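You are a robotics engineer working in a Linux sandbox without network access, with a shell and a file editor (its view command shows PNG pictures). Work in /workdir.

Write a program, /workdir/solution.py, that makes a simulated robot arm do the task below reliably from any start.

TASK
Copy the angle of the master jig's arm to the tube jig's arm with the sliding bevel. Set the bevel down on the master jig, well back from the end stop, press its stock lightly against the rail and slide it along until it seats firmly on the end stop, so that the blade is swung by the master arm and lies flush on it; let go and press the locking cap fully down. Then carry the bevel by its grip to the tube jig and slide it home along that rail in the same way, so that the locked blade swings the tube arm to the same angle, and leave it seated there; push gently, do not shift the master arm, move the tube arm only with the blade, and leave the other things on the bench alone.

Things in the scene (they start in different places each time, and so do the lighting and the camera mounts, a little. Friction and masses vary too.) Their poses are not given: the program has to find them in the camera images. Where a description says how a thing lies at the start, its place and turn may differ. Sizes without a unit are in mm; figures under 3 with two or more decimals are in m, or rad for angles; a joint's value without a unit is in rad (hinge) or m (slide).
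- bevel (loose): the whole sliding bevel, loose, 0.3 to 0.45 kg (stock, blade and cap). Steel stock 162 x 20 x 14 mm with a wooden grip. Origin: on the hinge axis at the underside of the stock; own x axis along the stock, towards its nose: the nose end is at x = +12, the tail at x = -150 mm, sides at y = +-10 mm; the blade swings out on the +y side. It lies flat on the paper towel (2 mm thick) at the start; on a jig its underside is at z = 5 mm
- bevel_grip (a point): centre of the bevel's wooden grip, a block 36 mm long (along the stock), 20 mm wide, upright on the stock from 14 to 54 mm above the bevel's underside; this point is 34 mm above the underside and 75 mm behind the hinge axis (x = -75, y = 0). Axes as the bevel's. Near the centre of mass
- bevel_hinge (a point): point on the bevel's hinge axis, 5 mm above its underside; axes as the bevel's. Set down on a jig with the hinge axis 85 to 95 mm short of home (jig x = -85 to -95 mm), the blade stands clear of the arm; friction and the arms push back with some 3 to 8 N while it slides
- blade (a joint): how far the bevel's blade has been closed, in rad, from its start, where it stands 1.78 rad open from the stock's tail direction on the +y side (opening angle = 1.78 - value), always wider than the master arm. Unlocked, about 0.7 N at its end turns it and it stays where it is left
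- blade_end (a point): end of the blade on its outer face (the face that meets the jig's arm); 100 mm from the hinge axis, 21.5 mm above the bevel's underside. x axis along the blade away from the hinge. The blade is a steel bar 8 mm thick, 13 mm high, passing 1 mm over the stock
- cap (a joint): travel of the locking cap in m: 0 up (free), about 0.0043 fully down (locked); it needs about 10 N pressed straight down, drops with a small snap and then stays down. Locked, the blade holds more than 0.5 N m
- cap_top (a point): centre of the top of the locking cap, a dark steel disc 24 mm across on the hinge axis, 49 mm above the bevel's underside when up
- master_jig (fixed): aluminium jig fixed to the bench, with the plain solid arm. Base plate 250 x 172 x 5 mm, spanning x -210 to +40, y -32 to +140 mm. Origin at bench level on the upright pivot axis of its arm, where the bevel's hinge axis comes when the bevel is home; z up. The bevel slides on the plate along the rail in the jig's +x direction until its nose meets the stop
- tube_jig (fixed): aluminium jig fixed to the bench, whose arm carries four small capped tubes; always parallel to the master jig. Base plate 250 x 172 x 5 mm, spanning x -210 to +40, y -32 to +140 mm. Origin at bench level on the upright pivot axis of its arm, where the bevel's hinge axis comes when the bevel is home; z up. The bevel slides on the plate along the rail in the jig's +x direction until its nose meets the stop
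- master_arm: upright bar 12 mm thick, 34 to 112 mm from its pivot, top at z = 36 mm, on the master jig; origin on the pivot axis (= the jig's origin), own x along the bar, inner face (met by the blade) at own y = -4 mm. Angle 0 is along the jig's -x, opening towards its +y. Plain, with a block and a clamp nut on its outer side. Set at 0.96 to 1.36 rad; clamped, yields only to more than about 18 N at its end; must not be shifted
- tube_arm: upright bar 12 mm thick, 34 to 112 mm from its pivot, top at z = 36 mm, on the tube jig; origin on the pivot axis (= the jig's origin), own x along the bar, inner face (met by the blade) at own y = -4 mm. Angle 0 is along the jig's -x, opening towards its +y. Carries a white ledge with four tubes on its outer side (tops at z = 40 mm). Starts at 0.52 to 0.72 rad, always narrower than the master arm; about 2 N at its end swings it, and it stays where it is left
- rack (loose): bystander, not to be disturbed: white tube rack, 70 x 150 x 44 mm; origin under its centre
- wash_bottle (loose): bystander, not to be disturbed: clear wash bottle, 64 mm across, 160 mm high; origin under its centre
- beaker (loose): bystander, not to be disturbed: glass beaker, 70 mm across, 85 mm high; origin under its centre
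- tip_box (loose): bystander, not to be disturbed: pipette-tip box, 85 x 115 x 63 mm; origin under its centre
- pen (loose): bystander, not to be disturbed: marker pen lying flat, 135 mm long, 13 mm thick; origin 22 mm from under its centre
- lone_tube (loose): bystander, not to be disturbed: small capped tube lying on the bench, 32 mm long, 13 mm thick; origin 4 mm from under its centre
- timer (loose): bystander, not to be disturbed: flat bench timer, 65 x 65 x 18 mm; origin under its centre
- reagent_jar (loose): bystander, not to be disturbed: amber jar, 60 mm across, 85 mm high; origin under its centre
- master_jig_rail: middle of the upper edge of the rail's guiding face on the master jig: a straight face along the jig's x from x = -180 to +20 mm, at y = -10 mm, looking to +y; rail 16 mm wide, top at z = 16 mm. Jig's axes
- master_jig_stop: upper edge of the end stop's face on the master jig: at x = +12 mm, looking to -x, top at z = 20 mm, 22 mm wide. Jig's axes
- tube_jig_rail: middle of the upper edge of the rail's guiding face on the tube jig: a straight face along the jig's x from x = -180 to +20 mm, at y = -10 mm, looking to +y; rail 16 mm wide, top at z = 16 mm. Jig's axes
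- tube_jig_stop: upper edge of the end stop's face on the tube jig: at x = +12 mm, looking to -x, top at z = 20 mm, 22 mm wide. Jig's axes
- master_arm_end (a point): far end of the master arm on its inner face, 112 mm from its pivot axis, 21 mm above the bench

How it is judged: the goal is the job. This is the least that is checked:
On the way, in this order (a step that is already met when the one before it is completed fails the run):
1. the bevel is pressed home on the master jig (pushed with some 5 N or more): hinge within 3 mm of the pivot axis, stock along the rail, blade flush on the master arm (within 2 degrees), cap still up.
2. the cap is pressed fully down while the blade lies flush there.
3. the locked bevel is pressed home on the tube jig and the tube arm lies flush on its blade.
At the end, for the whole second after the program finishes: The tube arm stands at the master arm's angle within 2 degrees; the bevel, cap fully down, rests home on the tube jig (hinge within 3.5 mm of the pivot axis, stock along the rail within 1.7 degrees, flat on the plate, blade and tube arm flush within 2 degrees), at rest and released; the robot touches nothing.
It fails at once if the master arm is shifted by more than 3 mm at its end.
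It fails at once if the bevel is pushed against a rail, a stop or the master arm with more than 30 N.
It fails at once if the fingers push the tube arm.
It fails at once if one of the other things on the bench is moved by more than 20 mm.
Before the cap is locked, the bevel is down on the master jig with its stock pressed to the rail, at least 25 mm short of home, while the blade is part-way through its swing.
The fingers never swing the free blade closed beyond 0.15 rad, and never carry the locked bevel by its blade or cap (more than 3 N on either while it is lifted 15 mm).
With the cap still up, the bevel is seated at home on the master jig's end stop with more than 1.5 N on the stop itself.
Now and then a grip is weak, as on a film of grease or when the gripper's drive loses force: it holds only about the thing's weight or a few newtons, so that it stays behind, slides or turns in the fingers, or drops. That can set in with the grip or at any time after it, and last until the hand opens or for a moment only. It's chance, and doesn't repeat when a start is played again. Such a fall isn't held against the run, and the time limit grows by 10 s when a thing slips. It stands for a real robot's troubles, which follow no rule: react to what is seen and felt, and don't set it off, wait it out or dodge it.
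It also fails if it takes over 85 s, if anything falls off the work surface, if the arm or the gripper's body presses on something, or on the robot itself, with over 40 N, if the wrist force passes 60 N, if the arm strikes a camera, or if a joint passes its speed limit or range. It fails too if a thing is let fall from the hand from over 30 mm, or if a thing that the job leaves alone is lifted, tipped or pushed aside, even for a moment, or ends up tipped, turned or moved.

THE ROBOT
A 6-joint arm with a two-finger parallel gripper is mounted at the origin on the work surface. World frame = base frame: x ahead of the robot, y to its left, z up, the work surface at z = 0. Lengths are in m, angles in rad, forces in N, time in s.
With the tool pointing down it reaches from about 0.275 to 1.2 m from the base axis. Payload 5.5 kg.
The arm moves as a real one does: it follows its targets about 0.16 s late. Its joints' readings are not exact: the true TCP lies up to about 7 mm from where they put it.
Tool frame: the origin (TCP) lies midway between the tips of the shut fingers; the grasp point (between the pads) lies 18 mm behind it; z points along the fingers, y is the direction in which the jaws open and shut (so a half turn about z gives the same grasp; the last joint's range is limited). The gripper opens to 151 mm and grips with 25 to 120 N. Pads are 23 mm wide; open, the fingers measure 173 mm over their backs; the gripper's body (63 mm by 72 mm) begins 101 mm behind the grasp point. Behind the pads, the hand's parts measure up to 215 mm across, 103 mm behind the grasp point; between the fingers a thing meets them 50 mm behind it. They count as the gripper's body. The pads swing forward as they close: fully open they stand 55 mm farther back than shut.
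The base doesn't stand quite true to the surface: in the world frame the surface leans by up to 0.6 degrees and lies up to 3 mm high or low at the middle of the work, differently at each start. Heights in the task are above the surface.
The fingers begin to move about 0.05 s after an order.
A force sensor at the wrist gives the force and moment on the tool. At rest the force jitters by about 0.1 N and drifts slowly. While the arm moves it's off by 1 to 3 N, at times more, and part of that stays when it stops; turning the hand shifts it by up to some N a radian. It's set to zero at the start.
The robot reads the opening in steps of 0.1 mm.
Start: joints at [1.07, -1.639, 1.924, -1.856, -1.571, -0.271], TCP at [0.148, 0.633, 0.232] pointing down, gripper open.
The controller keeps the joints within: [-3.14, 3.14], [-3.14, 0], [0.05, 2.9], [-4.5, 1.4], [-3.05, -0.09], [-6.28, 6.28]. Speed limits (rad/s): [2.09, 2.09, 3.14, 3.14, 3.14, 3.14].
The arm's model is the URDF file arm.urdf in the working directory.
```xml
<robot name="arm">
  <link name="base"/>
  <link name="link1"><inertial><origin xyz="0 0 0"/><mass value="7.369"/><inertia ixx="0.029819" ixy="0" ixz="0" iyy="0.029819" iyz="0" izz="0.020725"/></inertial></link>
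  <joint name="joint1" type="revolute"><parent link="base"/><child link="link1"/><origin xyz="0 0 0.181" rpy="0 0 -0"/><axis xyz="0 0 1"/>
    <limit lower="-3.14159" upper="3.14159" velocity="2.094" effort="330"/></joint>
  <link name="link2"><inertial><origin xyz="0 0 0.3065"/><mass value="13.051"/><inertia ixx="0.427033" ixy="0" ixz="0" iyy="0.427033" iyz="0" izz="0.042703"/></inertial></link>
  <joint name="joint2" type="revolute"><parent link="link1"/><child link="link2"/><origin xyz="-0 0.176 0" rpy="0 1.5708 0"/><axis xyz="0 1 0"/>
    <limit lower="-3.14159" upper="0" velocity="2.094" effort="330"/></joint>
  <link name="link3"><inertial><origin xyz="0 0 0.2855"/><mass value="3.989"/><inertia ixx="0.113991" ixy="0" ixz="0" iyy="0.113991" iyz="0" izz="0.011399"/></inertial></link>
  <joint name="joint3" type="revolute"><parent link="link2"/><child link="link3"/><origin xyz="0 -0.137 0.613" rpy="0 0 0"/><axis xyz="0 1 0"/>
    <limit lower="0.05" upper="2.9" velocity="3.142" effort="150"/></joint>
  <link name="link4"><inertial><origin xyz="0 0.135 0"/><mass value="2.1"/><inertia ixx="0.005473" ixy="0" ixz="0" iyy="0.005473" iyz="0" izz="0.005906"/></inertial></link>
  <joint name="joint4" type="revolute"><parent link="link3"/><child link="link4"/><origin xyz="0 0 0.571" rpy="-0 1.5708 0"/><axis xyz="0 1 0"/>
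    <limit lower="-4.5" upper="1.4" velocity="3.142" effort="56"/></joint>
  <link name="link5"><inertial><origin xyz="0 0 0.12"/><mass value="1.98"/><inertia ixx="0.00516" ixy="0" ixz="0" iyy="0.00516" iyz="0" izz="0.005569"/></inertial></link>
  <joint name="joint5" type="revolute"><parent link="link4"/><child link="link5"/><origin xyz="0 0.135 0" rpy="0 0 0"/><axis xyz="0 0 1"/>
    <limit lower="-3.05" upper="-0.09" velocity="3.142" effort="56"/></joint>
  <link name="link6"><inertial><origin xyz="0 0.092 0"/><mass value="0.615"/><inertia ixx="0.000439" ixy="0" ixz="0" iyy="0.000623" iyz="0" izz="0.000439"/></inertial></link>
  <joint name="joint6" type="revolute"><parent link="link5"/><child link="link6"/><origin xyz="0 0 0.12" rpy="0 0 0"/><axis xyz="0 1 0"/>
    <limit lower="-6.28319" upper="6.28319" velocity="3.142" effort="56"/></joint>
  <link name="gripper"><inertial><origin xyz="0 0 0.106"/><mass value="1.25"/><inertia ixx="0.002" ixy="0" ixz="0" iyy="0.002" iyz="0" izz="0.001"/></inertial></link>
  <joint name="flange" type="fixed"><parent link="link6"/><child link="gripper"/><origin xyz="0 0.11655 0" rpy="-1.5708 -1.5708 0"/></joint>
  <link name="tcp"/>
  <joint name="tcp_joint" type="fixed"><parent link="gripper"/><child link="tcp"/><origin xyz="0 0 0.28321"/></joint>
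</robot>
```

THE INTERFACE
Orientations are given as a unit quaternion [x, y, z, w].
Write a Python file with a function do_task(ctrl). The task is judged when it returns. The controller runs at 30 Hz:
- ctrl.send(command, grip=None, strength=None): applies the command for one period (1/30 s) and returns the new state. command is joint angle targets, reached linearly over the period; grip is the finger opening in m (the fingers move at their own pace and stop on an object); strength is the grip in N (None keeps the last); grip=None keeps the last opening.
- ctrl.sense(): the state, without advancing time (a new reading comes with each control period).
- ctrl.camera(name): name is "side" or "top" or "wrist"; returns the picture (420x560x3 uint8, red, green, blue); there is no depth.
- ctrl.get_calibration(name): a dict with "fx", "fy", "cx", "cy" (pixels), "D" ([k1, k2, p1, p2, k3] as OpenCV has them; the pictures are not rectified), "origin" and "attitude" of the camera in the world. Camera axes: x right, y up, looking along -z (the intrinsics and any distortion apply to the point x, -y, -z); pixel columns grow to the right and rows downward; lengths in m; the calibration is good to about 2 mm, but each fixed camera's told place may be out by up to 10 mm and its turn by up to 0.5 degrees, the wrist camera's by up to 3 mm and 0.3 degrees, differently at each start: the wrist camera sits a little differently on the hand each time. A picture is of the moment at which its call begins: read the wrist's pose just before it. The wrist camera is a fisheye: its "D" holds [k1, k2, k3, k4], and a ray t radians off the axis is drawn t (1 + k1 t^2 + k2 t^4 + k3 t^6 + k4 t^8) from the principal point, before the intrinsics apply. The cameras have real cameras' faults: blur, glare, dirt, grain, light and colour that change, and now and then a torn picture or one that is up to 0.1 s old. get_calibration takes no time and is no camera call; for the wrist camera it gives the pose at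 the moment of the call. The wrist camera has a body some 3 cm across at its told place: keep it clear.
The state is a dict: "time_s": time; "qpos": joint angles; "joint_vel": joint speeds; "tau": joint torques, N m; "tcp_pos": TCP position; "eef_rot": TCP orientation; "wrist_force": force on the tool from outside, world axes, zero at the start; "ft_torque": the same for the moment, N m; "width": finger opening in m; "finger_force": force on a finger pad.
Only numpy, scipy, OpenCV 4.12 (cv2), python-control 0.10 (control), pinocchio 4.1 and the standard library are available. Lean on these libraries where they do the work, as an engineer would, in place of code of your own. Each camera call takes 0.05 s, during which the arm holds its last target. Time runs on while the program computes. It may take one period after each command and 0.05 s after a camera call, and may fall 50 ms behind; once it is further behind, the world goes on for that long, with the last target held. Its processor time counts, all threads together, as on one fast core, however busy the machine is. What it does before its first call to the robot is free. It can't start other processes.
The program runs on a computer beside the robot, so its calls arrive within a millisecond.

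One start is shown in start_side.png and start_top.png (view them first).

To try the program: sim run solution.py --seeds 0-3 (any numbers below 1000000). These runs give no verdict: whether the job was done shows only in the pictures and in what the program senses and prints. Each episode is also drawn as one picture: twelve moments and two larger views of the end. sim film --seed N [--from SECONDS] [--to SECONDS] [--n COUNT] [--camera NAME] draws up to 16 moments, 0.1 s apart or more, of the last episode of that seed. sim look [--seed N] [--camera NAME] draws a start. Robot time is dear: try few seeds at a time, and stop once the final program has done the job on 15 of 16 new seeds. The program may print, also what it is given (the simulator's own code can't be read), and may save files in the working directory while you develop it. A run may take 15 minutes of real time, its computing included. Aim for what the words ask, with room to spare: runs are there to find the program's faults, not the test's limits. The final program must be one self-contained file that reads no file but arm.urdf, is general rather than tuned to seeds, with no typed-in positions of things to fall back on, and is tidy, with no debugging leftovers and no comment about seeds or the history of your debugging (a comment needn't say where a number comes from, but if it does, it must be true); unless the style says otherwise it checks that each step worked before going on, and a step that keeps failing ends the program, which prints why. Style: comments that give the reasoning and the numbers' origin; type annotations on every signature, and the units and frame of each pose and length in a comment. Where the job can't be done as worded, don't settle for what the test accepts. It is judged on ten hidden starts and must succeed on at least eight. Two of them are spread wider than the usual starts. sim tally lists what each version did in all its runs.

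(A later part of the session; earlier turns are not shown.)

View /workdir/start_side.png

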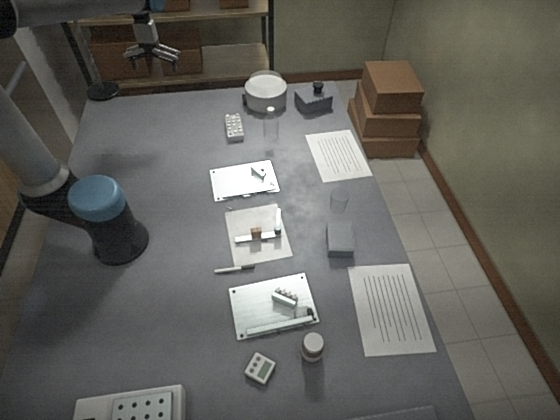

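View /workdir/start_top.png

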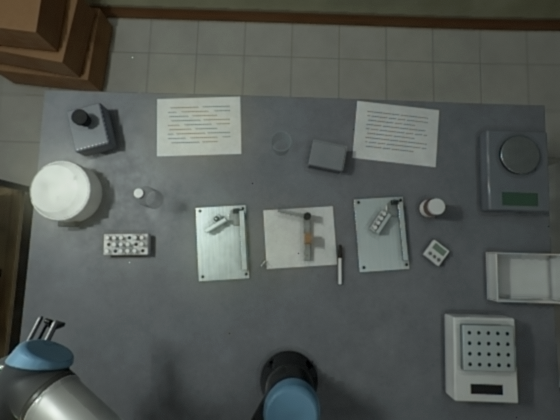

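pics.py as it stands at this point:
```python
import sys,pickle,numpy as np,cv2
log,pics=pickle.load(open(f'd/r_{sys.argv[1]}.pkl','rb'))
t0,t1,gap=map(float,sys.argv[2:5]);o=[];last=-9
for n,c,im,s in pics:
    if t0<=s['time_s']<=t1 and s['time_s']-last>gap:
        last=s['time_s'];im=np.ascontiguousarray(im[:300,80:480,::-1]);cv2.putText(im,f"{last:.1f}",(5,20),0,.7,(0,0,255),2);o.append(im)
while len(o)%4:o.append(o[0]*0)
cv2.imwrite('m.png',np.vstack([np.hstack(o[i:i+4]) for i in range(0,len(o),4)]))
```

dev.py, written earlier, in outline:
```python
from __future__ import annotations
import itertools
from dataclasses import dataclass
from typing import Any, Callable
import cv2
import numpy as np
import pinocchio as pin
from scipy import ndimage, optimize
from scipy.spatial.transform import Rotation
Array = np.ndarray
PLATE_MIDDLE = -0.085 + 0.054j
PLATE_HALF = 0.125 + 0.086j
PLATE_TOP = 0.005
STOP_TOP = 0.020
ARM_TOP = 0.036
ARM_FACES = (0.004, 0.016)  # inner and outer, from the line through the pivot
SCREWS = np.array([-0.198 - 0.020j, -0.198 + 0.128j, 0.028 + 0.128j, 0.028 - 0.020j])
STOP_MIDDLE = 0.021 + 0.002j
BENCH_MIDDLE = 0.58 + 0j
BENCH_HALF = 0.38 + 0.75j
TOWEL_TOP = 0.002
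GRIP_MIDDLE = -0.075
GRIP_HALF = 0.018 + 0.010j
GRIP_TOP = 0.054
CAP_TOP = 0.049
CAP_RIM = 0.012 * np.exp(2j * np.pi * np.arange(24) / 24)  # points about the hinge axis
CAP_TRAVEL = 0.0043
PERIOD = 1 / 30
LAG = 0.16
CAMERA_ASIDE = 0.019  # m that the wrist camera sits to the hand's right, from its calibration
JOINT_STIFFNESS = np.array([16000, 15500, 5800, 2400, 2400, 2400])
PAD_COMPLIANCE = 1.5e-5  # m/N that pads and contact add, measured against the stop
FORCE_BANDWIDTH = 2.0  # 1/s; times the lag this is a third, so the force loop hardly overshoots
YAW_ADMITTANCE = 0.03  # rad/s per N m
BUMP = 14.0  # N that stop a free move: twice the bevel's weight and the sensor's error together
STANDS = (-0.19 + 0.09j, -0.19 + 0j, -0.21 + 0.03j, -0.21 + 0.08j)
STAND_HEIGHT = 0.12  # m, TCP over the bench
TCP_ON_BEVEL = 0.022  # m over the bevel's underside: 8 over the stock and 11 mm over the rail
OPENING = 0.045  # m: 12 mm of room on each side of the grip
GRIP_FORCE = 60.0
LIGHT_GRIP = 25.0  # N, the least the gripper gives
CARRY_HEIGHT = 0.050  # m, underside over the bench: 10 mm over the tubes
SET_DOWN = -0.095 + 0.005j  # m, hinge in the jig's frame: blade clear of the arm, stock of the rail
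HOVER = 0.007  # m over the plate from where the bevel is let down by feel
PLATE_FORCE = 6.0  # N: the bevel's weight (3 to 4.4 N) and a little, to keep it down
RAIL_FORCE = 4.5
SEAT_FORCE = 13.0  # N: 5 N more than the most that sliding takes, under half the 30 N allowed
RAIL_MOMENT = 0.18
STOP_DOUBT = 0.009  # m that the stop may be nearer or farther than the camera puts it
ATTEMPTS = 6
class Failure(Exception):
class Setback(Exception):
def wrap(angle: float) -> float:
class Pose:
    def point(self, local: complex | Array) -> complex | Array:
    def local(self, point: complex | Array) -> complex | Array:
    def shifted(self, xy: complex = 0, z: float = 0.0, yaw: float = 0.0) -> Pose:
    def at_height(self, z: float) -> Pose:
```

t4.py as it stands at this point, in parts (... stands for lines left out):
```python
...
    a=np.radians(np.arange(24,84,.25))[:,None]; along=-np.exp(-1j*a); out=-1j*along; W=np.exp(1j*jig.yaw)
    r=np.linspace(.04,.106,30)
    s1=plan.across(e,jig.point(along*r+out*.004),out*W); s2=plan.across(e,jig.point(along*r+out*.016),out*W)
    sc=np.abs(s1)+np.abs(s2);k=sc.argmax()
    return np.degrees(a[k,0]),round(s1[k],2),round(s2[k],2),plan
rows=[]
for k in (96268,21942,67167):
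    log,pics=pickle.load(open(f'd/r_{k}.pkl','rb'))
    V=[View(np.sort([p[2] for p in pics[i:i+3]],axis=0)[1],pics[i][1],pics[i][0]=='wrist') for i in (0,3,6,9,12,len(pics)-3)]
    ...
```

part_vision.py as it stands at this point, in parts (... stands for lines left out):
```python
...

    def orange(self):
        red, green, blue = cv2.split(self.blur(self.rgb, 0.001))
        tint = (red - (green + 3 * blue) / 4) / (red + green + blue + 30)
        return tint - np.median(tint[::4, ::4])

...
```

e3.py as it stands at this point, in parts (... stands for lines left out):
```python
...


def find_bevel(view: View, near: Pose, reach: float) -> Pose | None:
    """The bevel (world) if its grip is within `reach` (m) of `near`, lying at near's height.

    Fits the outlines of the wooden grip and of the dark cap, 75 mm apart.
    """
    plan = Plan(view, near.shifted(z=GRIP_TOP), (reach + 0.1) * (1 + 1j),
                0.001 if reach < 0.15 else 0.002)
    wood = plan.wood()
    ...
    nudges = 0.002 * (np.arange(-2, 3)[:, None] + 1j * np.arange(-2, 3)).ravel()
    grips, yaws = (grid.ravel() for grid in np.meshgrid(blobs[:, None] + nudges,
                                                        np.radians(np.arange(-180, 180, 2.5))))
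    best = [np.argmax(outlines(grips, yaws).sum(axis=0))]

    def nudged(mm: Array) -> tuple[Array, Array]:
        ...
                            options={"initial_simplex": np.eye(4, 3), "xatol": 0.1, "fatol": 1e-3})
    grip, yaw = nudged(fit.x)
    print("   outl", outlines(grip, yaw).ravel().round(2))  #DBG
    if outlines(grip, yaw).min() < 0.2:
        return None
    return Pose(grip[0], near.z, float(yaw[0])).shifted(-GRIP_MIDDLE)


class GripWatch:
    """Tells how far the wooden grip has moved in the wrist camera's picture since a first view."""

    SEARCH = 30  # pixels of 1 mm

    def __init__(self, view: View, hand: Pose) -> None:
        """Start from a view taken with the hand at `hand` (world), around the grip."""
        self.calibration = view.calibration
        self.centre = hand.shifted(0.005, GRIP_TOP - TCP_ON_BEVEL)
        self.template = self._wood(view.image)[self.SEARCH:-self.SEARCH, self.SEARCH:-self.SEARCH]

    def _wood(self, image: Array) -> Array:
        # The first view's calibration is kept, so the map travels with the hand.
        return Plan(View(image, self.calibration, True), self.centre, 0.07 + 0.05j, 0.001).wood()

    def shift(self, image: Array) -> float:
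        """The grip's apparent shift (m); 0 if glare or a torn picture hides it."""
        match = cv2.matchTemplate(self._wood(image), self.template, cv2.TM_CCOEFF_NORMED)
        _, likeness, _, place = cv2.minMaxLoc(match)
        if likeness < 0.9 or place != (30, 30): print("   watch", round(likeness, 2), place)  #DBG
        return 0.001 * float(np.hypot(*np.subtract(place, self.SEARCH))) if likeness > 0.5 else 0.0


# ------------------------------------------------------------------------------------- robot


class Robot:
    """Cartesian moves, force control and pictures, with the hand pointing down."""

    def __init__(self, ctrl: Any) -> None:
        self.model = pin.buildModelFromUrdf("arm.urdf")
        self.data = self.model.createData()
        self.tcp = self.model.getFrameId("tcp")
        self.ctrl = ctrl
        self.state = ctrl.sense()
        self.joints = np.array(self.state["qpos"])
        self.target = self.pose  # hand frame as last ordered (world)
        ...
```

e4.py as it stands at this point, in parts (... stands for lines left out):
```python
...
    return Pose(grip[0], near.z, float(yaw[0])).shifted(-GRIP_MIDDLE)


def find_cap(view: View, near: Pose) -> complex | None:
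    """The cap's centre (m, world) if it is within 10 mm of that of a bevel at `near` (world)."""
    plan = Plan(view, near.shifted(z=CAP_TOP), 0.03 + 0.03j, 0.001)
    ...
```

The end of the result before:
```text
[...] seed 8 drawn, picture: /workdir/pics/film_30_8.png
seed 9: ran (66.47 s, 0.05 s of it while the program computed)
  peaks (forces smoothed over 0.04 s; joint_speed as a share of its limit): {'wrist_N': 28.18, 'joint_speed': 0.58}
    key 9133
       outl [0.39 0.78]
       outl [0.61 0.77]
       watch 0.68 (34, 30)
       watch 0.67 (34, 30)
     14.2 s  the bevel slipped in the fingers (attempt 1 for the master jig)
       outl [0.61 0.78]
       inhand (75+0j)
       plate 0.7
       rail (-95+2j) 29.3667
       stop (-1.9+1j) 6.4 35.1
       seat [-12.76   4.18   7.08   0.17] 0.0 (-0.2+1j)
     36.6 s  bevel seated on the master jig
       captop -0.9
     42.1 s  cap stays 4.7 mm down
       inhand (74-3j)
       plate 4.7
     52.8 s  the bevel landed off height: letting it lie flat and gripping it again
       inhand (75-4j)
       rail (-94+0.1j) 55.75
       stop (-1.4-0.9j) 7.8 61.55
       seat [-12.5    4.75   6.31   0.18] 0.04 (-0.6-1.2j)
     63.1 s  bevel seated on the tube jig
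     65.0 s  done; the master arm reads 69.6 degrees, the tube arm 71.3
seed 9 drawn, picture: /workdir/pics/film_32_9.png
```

```bash
cd /workdir; python pics.py 38146 8 19 .5; cp m.png m1.png; python pics.py 20482 11 70 3.2; cp m.png m2.png;  python -c "
import cv2,numpy as np
cv2.imwrite('m1.png',np.vstack([cv2.imread(f) for f in ('m1.png','m2.png')]))"
sed -i 's/^for k in (96268,21942,67167)/for k in map(int,sys.argv[1:])/; s/sc=np.abs(s1)+np.abs(s2)/sc=s1-s2/' t4.py; python t4.py 20482 38146 9133 57183
```

View /workdir/m1.png

View /workdir/m.png

```text
[(np.float64(73.0), np.float64(0.46), np.float64(-0.26)), (np.float64(68.75), np.float64(0.41), np.float64(-0.3)), (np.float64(67.75), np.float64(0.34), np.float64(-0.3)), (np.float64(74.5), np.float64(0.47), np.float64(-0.59))]
[(np.float64(75.75), np.float64(0.53), np.float64(-0.64)), (np.float64(74.0), np.float64(0.32), np.float64(-0.54)), (np.float64(73.75), np.float64(0.19), np.float64(-0.56)), (np.float64(76.25), np.float64(0.53), np.float64(-0.52))]
[(np.float64(72.0), np.float64(0.63), np.float64(-0.59)), (np.float64(69.75), np.float64(0.53), np.float64(-0.53)), (np.float64(69.5), np.float64(0.34), np.float64(-0.17)), (np.float64(71.25), np.float64(0.53), np.float64(-0.57))]
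[(np.float64(67.5), np.float64(0.6), np.float64(-0.57)), (np.float64(63.75000000000001), np.float64(0.48), np.float64(-0.1)), (np.float64(68.25), np.float64(-0.0), np.float64(-0.42)), (np.float64(68.25), np.float64(0.51), np.float64(-0.67))]
```

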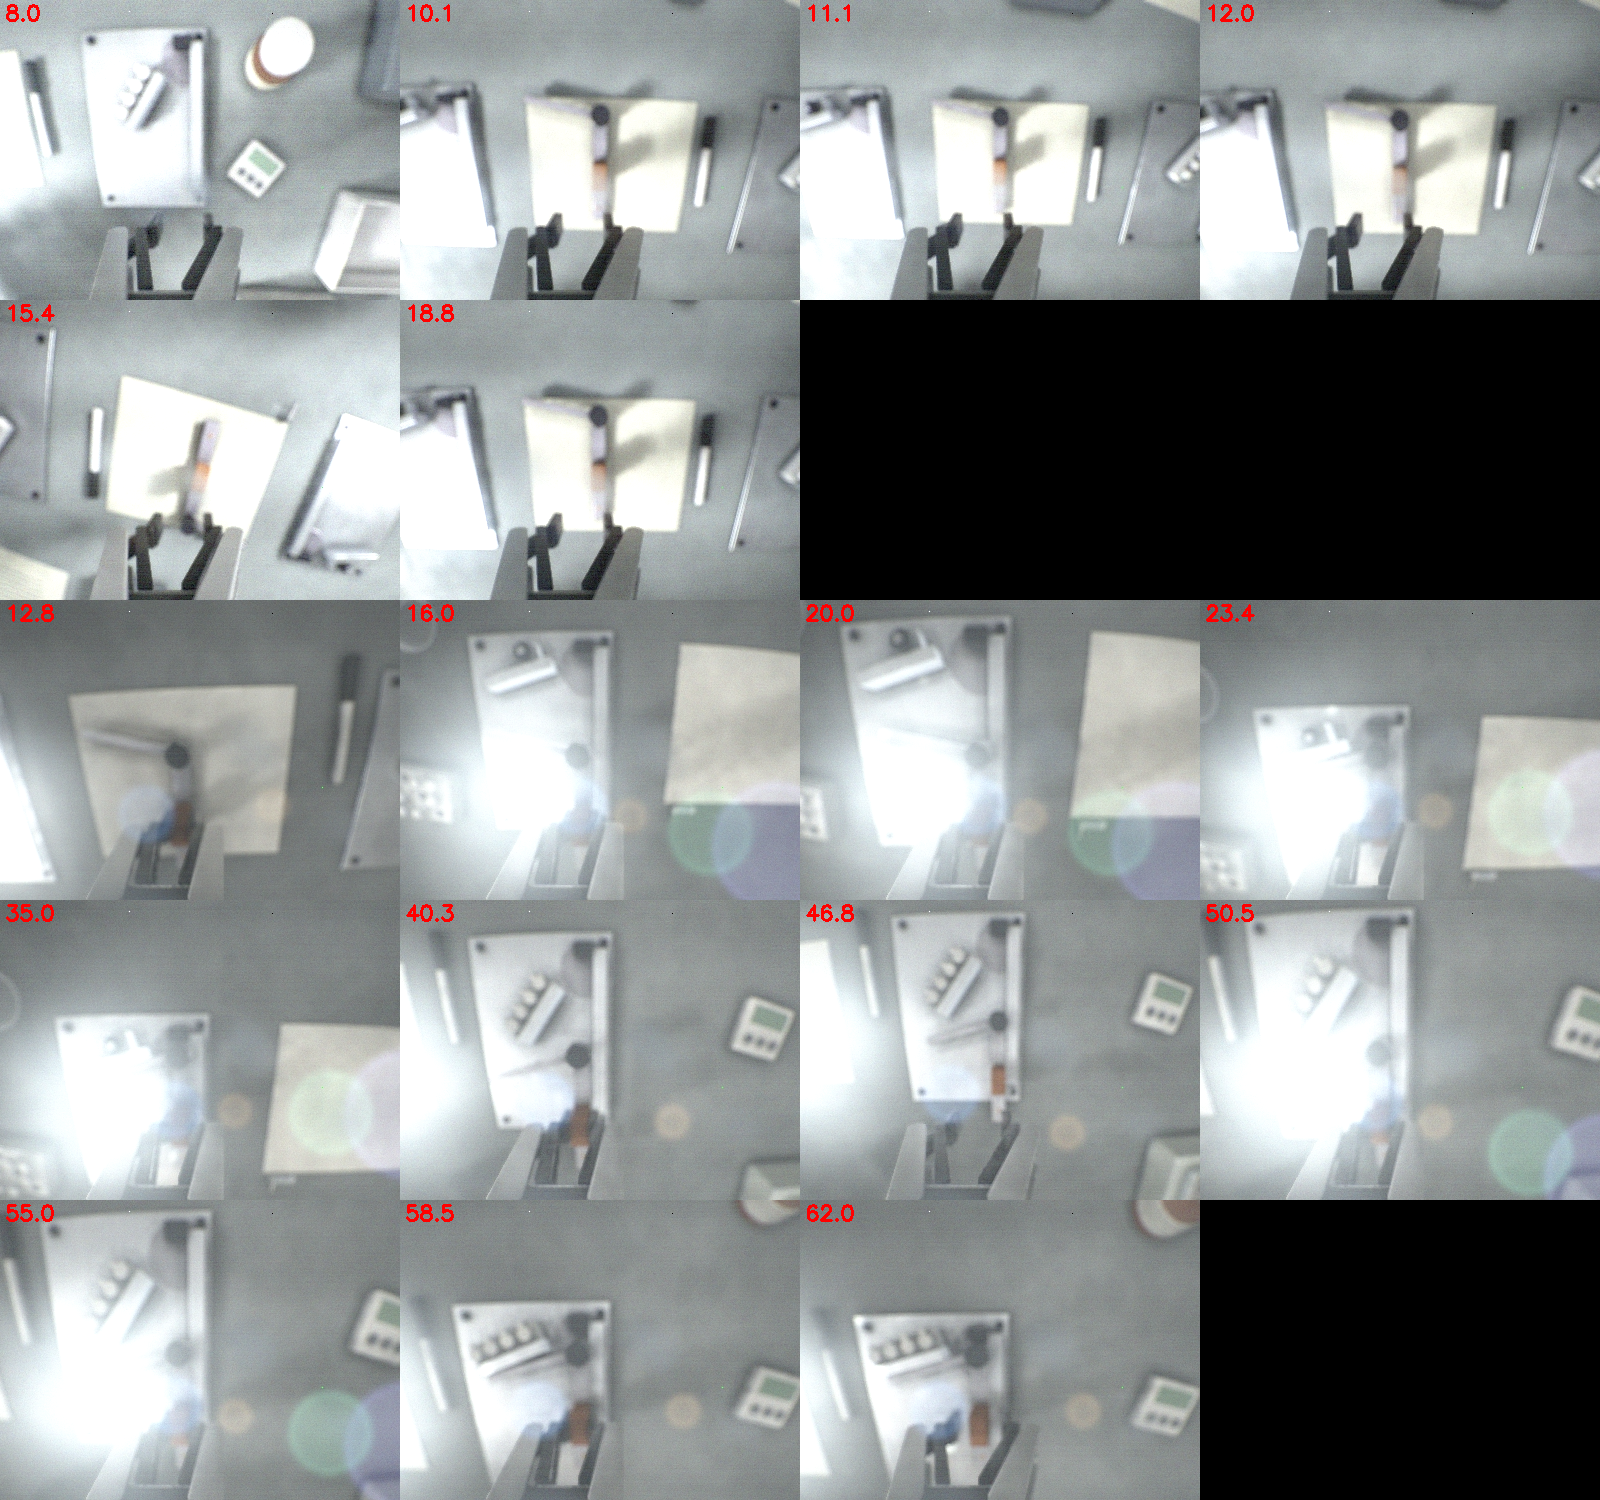

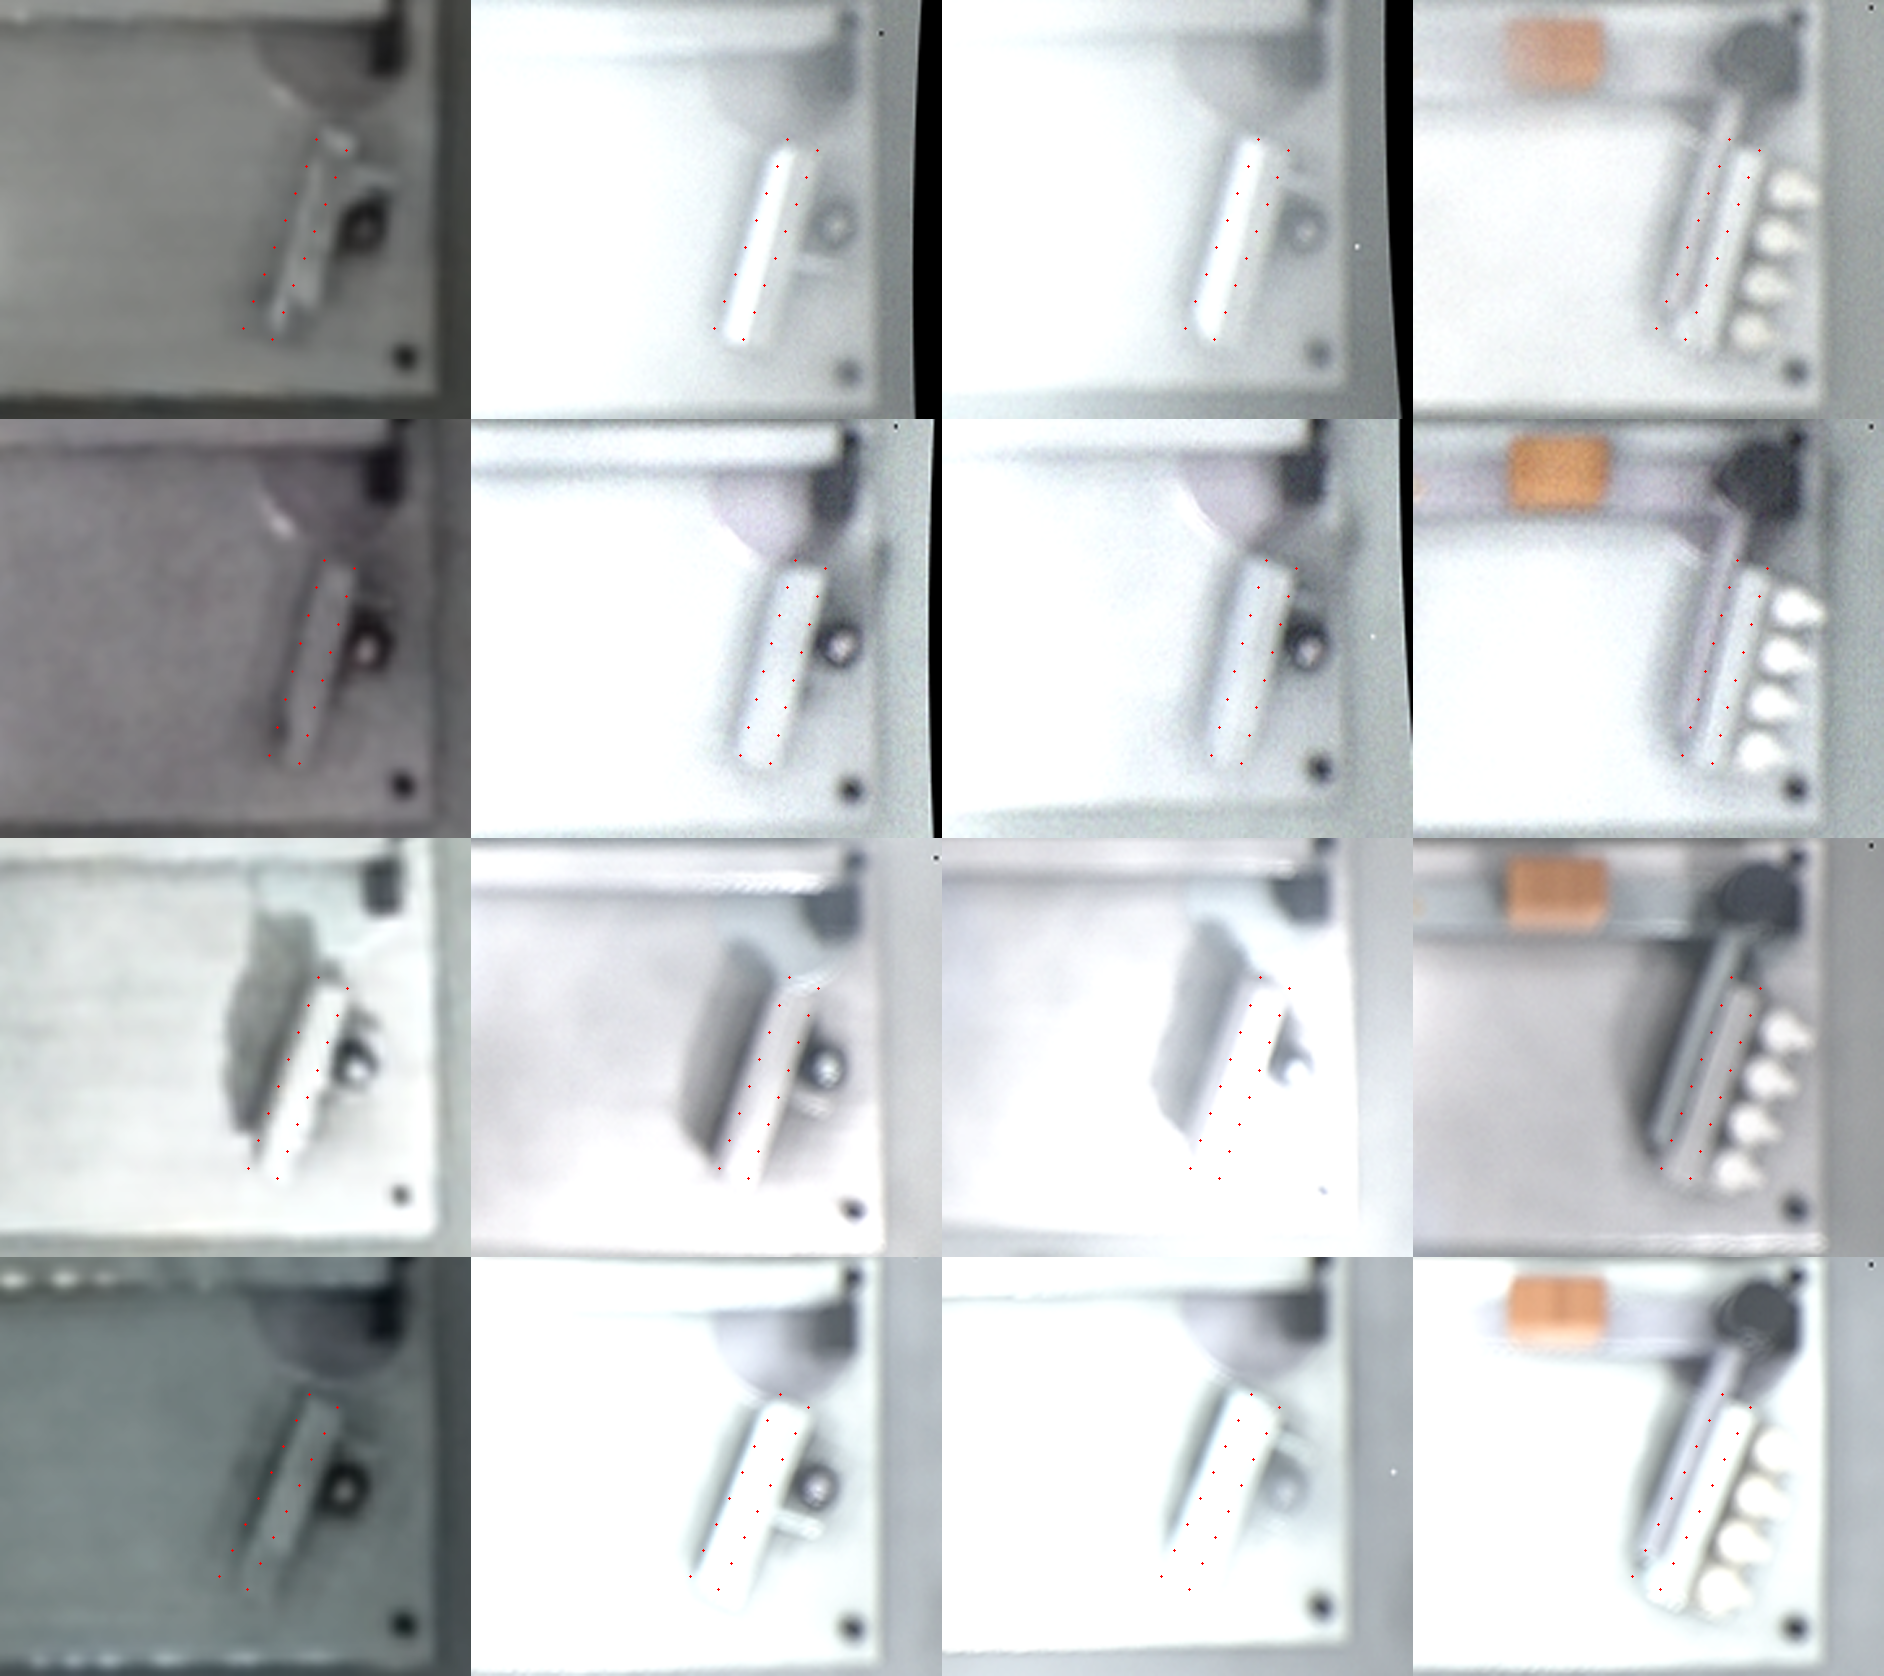

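```bash
cd /workdir; python - <<'E'
exec(open('ed.py').read())
rep("(red - (green + 3 * blue) / 4)","(red - (2 * green + blue) / 3)")
rep('''    """The bevel (world) if its grip is within `reach` (m) of `near`, lying at near's height.

    Fits the outlines of the wooden grip and of the dark cap, 75 mm apart.
''','''    """The bevel (world) if its grip is within `reach` (m) of `near`, lying at near's height.

    Fits the outlines of the wooden grip and of the dark cap, 75 mm apart. A fingertip can look
    like the cap, so turns far from near's are marked down.
''')
rep("best = [np.argmax(outlines(grips, yaws).sum(axis=0))]","best = [np.argmax(outlines(grips, yaws).sum(axis=0) + 0.2 * np.cos(yaws - near.yaw))]")
rep('''    if outlines(grip, yaw).min() < 0.2:
''','''    wood_fit, cap_fit = outlines(grip, yaw)[:, 0]
    if wood_fit < 0.12 or cap_fit < 0.25:
''')
between('def find_cap(','class GripWatch','''def find_cap(view: View, hand: Pose) -> complex | None:
    """The held bevel's cap (m, frame of `hand`, which is in the world); None if not seen.

    It is sought from 25 mm behind its usual place, where a slip takes it, to 10 mm ahead.
    """
    plan = Plan(view, hand.shifted(-GRIP_MIDDLE, CAP_TOP - TCP_ON_BEVEL), 0.04 + 0.025j, 0.001)
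    places = (np.arange(-50, 21)[:, None] + 1j * np.arange(-18, 19)).ravel() * 0.0005 - GRIP_MIDDLE
    fit = plan.across(plan.edges(plan.grey, 30), hand.point(places)[:, None] + CAP_RIM,
                      np.sign(CAP_RIM))
    global capfit; capfit = fit.max()  #DBG
    return complex(places[fit.argmax()]) if fit.max() > 0.25 else None


''')
between('class GripWatch','# -----','''class GripWatch:
    """Tells how far the wooden grip has moved in the wrist camera's picture since a first view.

    The camera looks down on the cap but obliquely at the grip, so only the grip shows that the
    bevel has sunk in the fingers: it seems to move by 0.4 times as much.
    """

    SEARCH = 20  # pixels of 1 mm

    def __init__(self, view: View, hand: Pose) -> None:
        """Start from a view taken with the hand at `hand` (world), around the grip."""
        self.calibration = view.calibration
        self.centre = hand.shifted(0.005, GRIP_TOP - TCP_ON_BEVEL)
        self.first = self._silhouette(view.image)

    def _silhouette(self, image: Array) -> Array | None:
        """The wood in a picture, clipped so that light and shade on its faces do not show."""
        # The first view's calibration is kept, so the map travels with the hand.
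        wood = Plan(View(image, self.calibration, True), self.centre, 0.055 + 0.038j, 0.001).wood()
        tint = float(np.percentile(wood, 95))
        global wtint; wtint = tint  #DBG
        return np.clip(wood / tint, 0.25, 0.5) if tint > 0.03 else None

    def shift(self, image: Array) -> float | None:
        """The grip's apparent shift (m); None if glare hides it."""
        now, border = self._silhouette(image), self.SEARCH
        if self.first is None or now is None:
            return None
        template = self.first[border:-border, border:-border]
        _, likeness, _, place = cv2.minMaxLoc(cv2.matchTemplate(now, template, cv2.TM_CCOEFF_NORMED))
        global wlike; wlike = likeness  #DBG
        return 0.001 * float(np.hypot(*np.subtract(place, border))) if likeness > 0.7 else None


''')
save()
E
cat > t5.py <<'E'
import dev
from dev import *
import glob,pickle,sys,io,contextlib
def hand(s):
    R=Rotation.from_quat(s['eef_rot']).as_matrix();return Pose(complex(*s['tcp_pos'][:2]),s['tcp_pos'][2],np.arctan2(R[1,0],R[0,0]))
Q=lambda: contextlib.redirect_stdout(io.StringIO())
for f in sorted(glob.glob('d/r_*')):
    log,pics=pickle.load(open(f,'rb'));T=np.array([l[2]['time_s'] for l in log]);Wd=np.array([l[2]['width'] for l in log])
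    print(f);w=None;G=[];last=0;rel=[];lt=-9
    for i,(n,c,im,s) in enumerate(pics):
        t=s['time_s'];h=hand(s);v=View(im,c,True)
        if n!='wrist':continue
        if s['width']>.022:
            if .09<h.z<.115 and t-lt>.3 and t>7.2:
                b=io.StringIO()
                with contextlib.redirect_stdout(b): r=find_bevel(View(np.sort([p[2] for p in pics[i:i+3]],axis=0)[1],c,True),h.shifted(.035-.019j).at_height(.003),.1) if i+2<len(pics) else None
                print('   loc',round(t,1),b.getvalue().strip(),r and (np.round(h.local(r.xy)*1e3),round(np.degrees(wrap(r.yaw-h.yaw)),1)))
            if h.z<.05 and t-lt>.3: rel.append((i,h,v))
            lt=t;continue
        if (Wd[(T>last)&(T<=t)]>.03).any(): w=GripWatch(v,h);G.append([])
        last=t;dev.wlike=0
        sh=w.shift(im);cp=find_cap(v,h)
        G[-1].append((np.nan if sh is None else sh*1e3,dev.wlike,dev.wtint,np.nan if cp is None else cp.real*1e3,dev.capfit))
    for g in G:
        g=np.array(g);print('   shift',np.nan_to_num(g[3:8,0],nan=-1).round().tolist(),'like',g[:8,1].min().round(2),'tint',g[:,2].min().round(3),'cap',np.nanmin(g[3:,3],initial=99),np.nanmedian(g[:,3]),np.nanmax(g[3:,3],initial=0),'none',np.isnan(g[:,3]).sum(),'fit',g[:,4].min().round(2))
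    with Q():
        V=[View(np.sort([p[2] for p in pics[i:i+3]],axis=0)[1],pics[i][1],pics[i][0]=='wrist') for i in (0,3,6,9,12)]
        try:
            R=sorted([s.jig for s in find_jigs(V[0])][:2],key=lambda j:-j.xy.imag)
            J=[fit_jig(find_jigs(V[1+2*i],R[i])+find_jigs(V[2+2*i],R[i]),R[i]) for i in (0,1)]
        except Exception: continue
    print('   angles',[(a:=arm_angle(v,min(J,key=lambda j:abs(j.xy-h.xy)))) and round(np.degrees(a),1) for i,h,v in rel])
E
python t5.py 2>&1 | sed 's/np.float64//g; s/np.complex128//g'
```

```text
d/r_16894.pkl
   loc 10.2 outl [0.65 0.76] ((125-31j), (-0.1))
   shift [] like 1.0 tint 0.17 cap 99.0 75.5 0.0 none 0 fit 0.74
   angles []
d/r_20482.pkl
   loc 10.0 outl [0.49 0.67] ((121-27j), (-1.3))
   loc 46.8 outl [0.47 0.69] ((109-17j), (-0.3))
   shift [-1.0, -1.0, -1.0, -1.0, -1.0] like 0.0 tint 0.015 cap 73.0 74.0 75.0 none 0 fit 0.29
   shift [-1.0, -1.0, -1.0] like 0.0 tint 0.015 cap 74.0 73.5 75.0 none 0 fit 0.26
   shift [-1.0, -1.0, -1.0, -1.0, -1.0] like 0.0 tint 0.014 cap 76.0 76.0 76.0 none 0 fit 0.38
   shift [-1.0, -1.0, -1.0, -1.0, -1.0] like 0.0 tint 0.014 cap 75.0 76.0 76.5 none 0 fit 0.41
   angles [None, (73.3)]
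d/r_21942.pkl
   loc 9.9 outl [0.56 0.79] ((114-13j), (-0.5))
   loc 55.5 outl [0.59 0.49] ((137-50j), (-0.0))
   shift [0.0, 1.0, 0.0, 0.0, 0.0] like 0.97 tint 0.13 cap 76.0 76.5 79.0 none 0 fit 0.45
   shift [0.0, 0.0, 0.0, 0.0, 0.0] like 0.97 tint 0.131 cap 74.5 75.5 76.5 none 0 fit 0.44
   angles [(68.8), (67.6)]
d/r_342.pkl
   loc 9.6 outl [0.26 0.68] ((106-21j), (1.3))
   shift [1.0, 1.0, 1.0, 1.0, 1.0] like 0.89 tint 0.05 cap 76.0 77.0 79.0 none 1 fit 0.21
   shift [0.0, 1.0, 1.0, 1.0, 1.0] like 0.96 tint 0.046 cap 74.0 75.5 76.0 none 0 fit 0.4
   angles [None, None]
d/r_38146.pkl
   loc 10.1 outl [0.36 0.77] ((116-20j), (-1.0))
   loc 12.0 outl [0.31 0.77] ((110-19j), (0.0))
   loc 15.4 outl [0.4  0.59] ((-33-2j), (165.9))
   loc 18.8 outl [0.37 0.77] ((115-18j), (0.2))
   shift [0.0, 1.0, 1.0, 1.0, 0.0] like 0.92 tint 0.053 cap 74.0 75.0 77.0 none 0 fit 0.5
   shift [0.0, 1.0, 1.0, 1.0, 1.0] like 0.9 tint 0.044 cap 74.5 75.25 77.5 none 0 fit 0.48
   angles [None, None]
d/r_527.pkl
   loc 9.7 outl [0.56 0.74] ((104-25j), (-0.8))
   shift [0.0, 0.0, 0.0, 0.0, 0.0] like 0.98 tint 0.062 cap 74.5 75.5 75.5 none 0 fit 0.46
   shift [0.0, 0.0, 0.0, 0.0, 0.0] like 0.96 tint 0.052 cap 73.5 74.5 76.0 none 0 fit 0.4
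   angles [(68.2), None]
d/r_57183.pkl
   loc 10.1 outl [0.59 0.79] ((112-17j), (-1.7))
   shift [1.0, 1.0, 1.0, 1.0, 0.0] like 0.97 tint 0.085 cap 74.0 75.5 76.0 none 0 fit 0.59
   shift [3.0, 3.0, 3.0, 3.0, 3.0] like 0.94 tint 0.054 cap 77.0 77.0 77.5 none 0 fit 0.54
   shift [0.0, 0.0, 0.0, 0.0, 0.0] like 1.0 tint 0.101 cap 76.0 77.0 79.5 none 0 fit 0.53
   angles [None, (68.2)]
d/r_67125.pkl
   loc 9.7 outl [0.61 0.78] ((114-20j), (-0.4))
   shift [] like 0.94 tint 0.141 cap 99.0 75.5 0.0 none 0 fit 0.77
   angles []
d/r_67167.pkl
   loc 9.6 outl [0.61 0.78] ((120-22j), (0.5))
   loc 54.2 outl [0.6  0.44] ((137-50j), (-0.8))
   shift [0.0, 1.0, 1.0, 1.0, 1.0] like 0.98 tint 0.139 cap 74.5 76.0 76.5 none 0 fit 0.47
   shift [0.0, 1.0, 1.0, 1.0, 1.0] like 0.97 tint 0.136 cap 75.0 75.5 80.0 none 0 fit 0.45
   angles [(74.8), None]
d/r_71051.pkl
   loc 9.9 outl [0.6  0.75] ((114-17j), (-0.7))
   shift [0.0, 1.0, 1.0, 1.0, 1.0] like 0.95 tint 0.122 cap 76.0 76.5 78.0 none 0 fit 0.5
   shift [0.0, 0.0, 0.0, 0.0, 0.0] like 0.94 tint 0.1 cap 75.5 76.5 78.5 none 0 fit 0.52
   angles [None, None]
d/r_72806.pkl
   loc 9.6 outl [0.57 0.79] ((116-18j), (-0.7))
   loc 40.1 outl [0.55 0.57] ((111-18j), (-0.6))
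   shift [1.0, 2.0, 2.0, 2.0, 2.0] like 0.96 tint 0.085 cap 76.0 76.5 78.5 none 0 fit 0.52
   shift [] like 1.0 tint 0.11 cap 99.0 78.5 0.0 none 0 fit 0.54
   shift [0.0, 1.0, 1.0, 1.0, 1.0] like 0.84 tint 0.056 cap 74.5 75.0 79.0 none 0 fit 0.41
   angles [(71.3), None]
d/r_78755.pkl
   loc 7.4 outl [0.53 0.67] ((116-37j), (0.1))
   loc 13.8 outl [0.52 0.65] ((111-16j), (0.3))
   loc 20.0 outl [0.51 0.66] ((109-16j), (0.4))
   loc 54.5 outl [0.59 0.6 ] ((108-18j), (-0.7))
   loc 69.8 outl [0.56 0.47] ((134-48j), (-0.1))
   shift [] like 1.0 tint 0.119 cap 99.0 75.5 0.0 none 0 fit 0.58
   shift [] like 1.0 tint 0.12 cap 99.0 75.5 0.0 none 0 fit 0.57
   shift [0.0, 0.0, 0.0, 0.0, 0.0] like 0.97 tint 0.121 cap 74.0 75.0 75.5 none 0 fit 0.51
   shift [0.0, 0.0, 0.0] like 0.99 tint 0.147 cap 74.5 74.25 75.0 none 0 fit 0.52
   shift [0.0, 0.0, 0.0, 0.0, 0.0] like 0.99 tint 0.15 cap 76.0 77.0 77.0 none 0 fit 0.56
   angles [(70.2), (69.0)]
d/r_9133.pkl
   loc 9.9 outl [0.57 0.78] ((105-26j), (-0.3))
   loc 20.0 outl [0.57 0.78] ((110-19j), (0.7))
   shift [-1.0, -1.0] like 0.0 tint 0.025 cap 76.5 75.5 76.5 none 0 fit 0.71
   shift [1.0, 1.0, 1.0, 1.0, 1.0] like 0.94 tint 0.037 cap 74.0 75.0 75.5 none 0 fit 0.6
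   shift [1.0, 2.0, 2.0, 2.0, 2.0] like 0.92 tint 0.061 cap 74.0 74.0 75.0 none 0 fit 0.56
   shift [0.0, 0.0, 0.0, 0.0, 0.0] like 1.0 tint 0.082 cap 74.5 75.0 77.5 none 0 fit 0.44
   angles [(71.3), (70.2)]
d/r_96268.pkl
   loc 9.9 outl [0.56 0.7 ] ((119-26j), (-0.9))
   loc 40.7 outl [0.6 0.4] ((115-20j), (-0.1))
   loc 61.3 outl [0.61 0.44] ((138-49j), (-0.2))
   shift [1.0, 1.0, 0.0] like 0.94 tint 0.112 cap 76.0 75.75 76.0 none 0 fit 0.74
   shift [0.0, 0.0, 0.0, 0.0, 0.0] like 0.97 tint 0.127 cap 71.5 75.5 75.5 none 0 fit 0.53
   shift [] like 0.99 tint 0.13 cap 99.0 72.5 0.0 none 0 fit 0.53
   shift [0.0, 1.0, 1.0, 1.0, 0.0] like 0.97 tint 0.132 cap 75.5 76.0 77.0 none 0 fit 0.54
   angles [(60.2), (57.9)]
```

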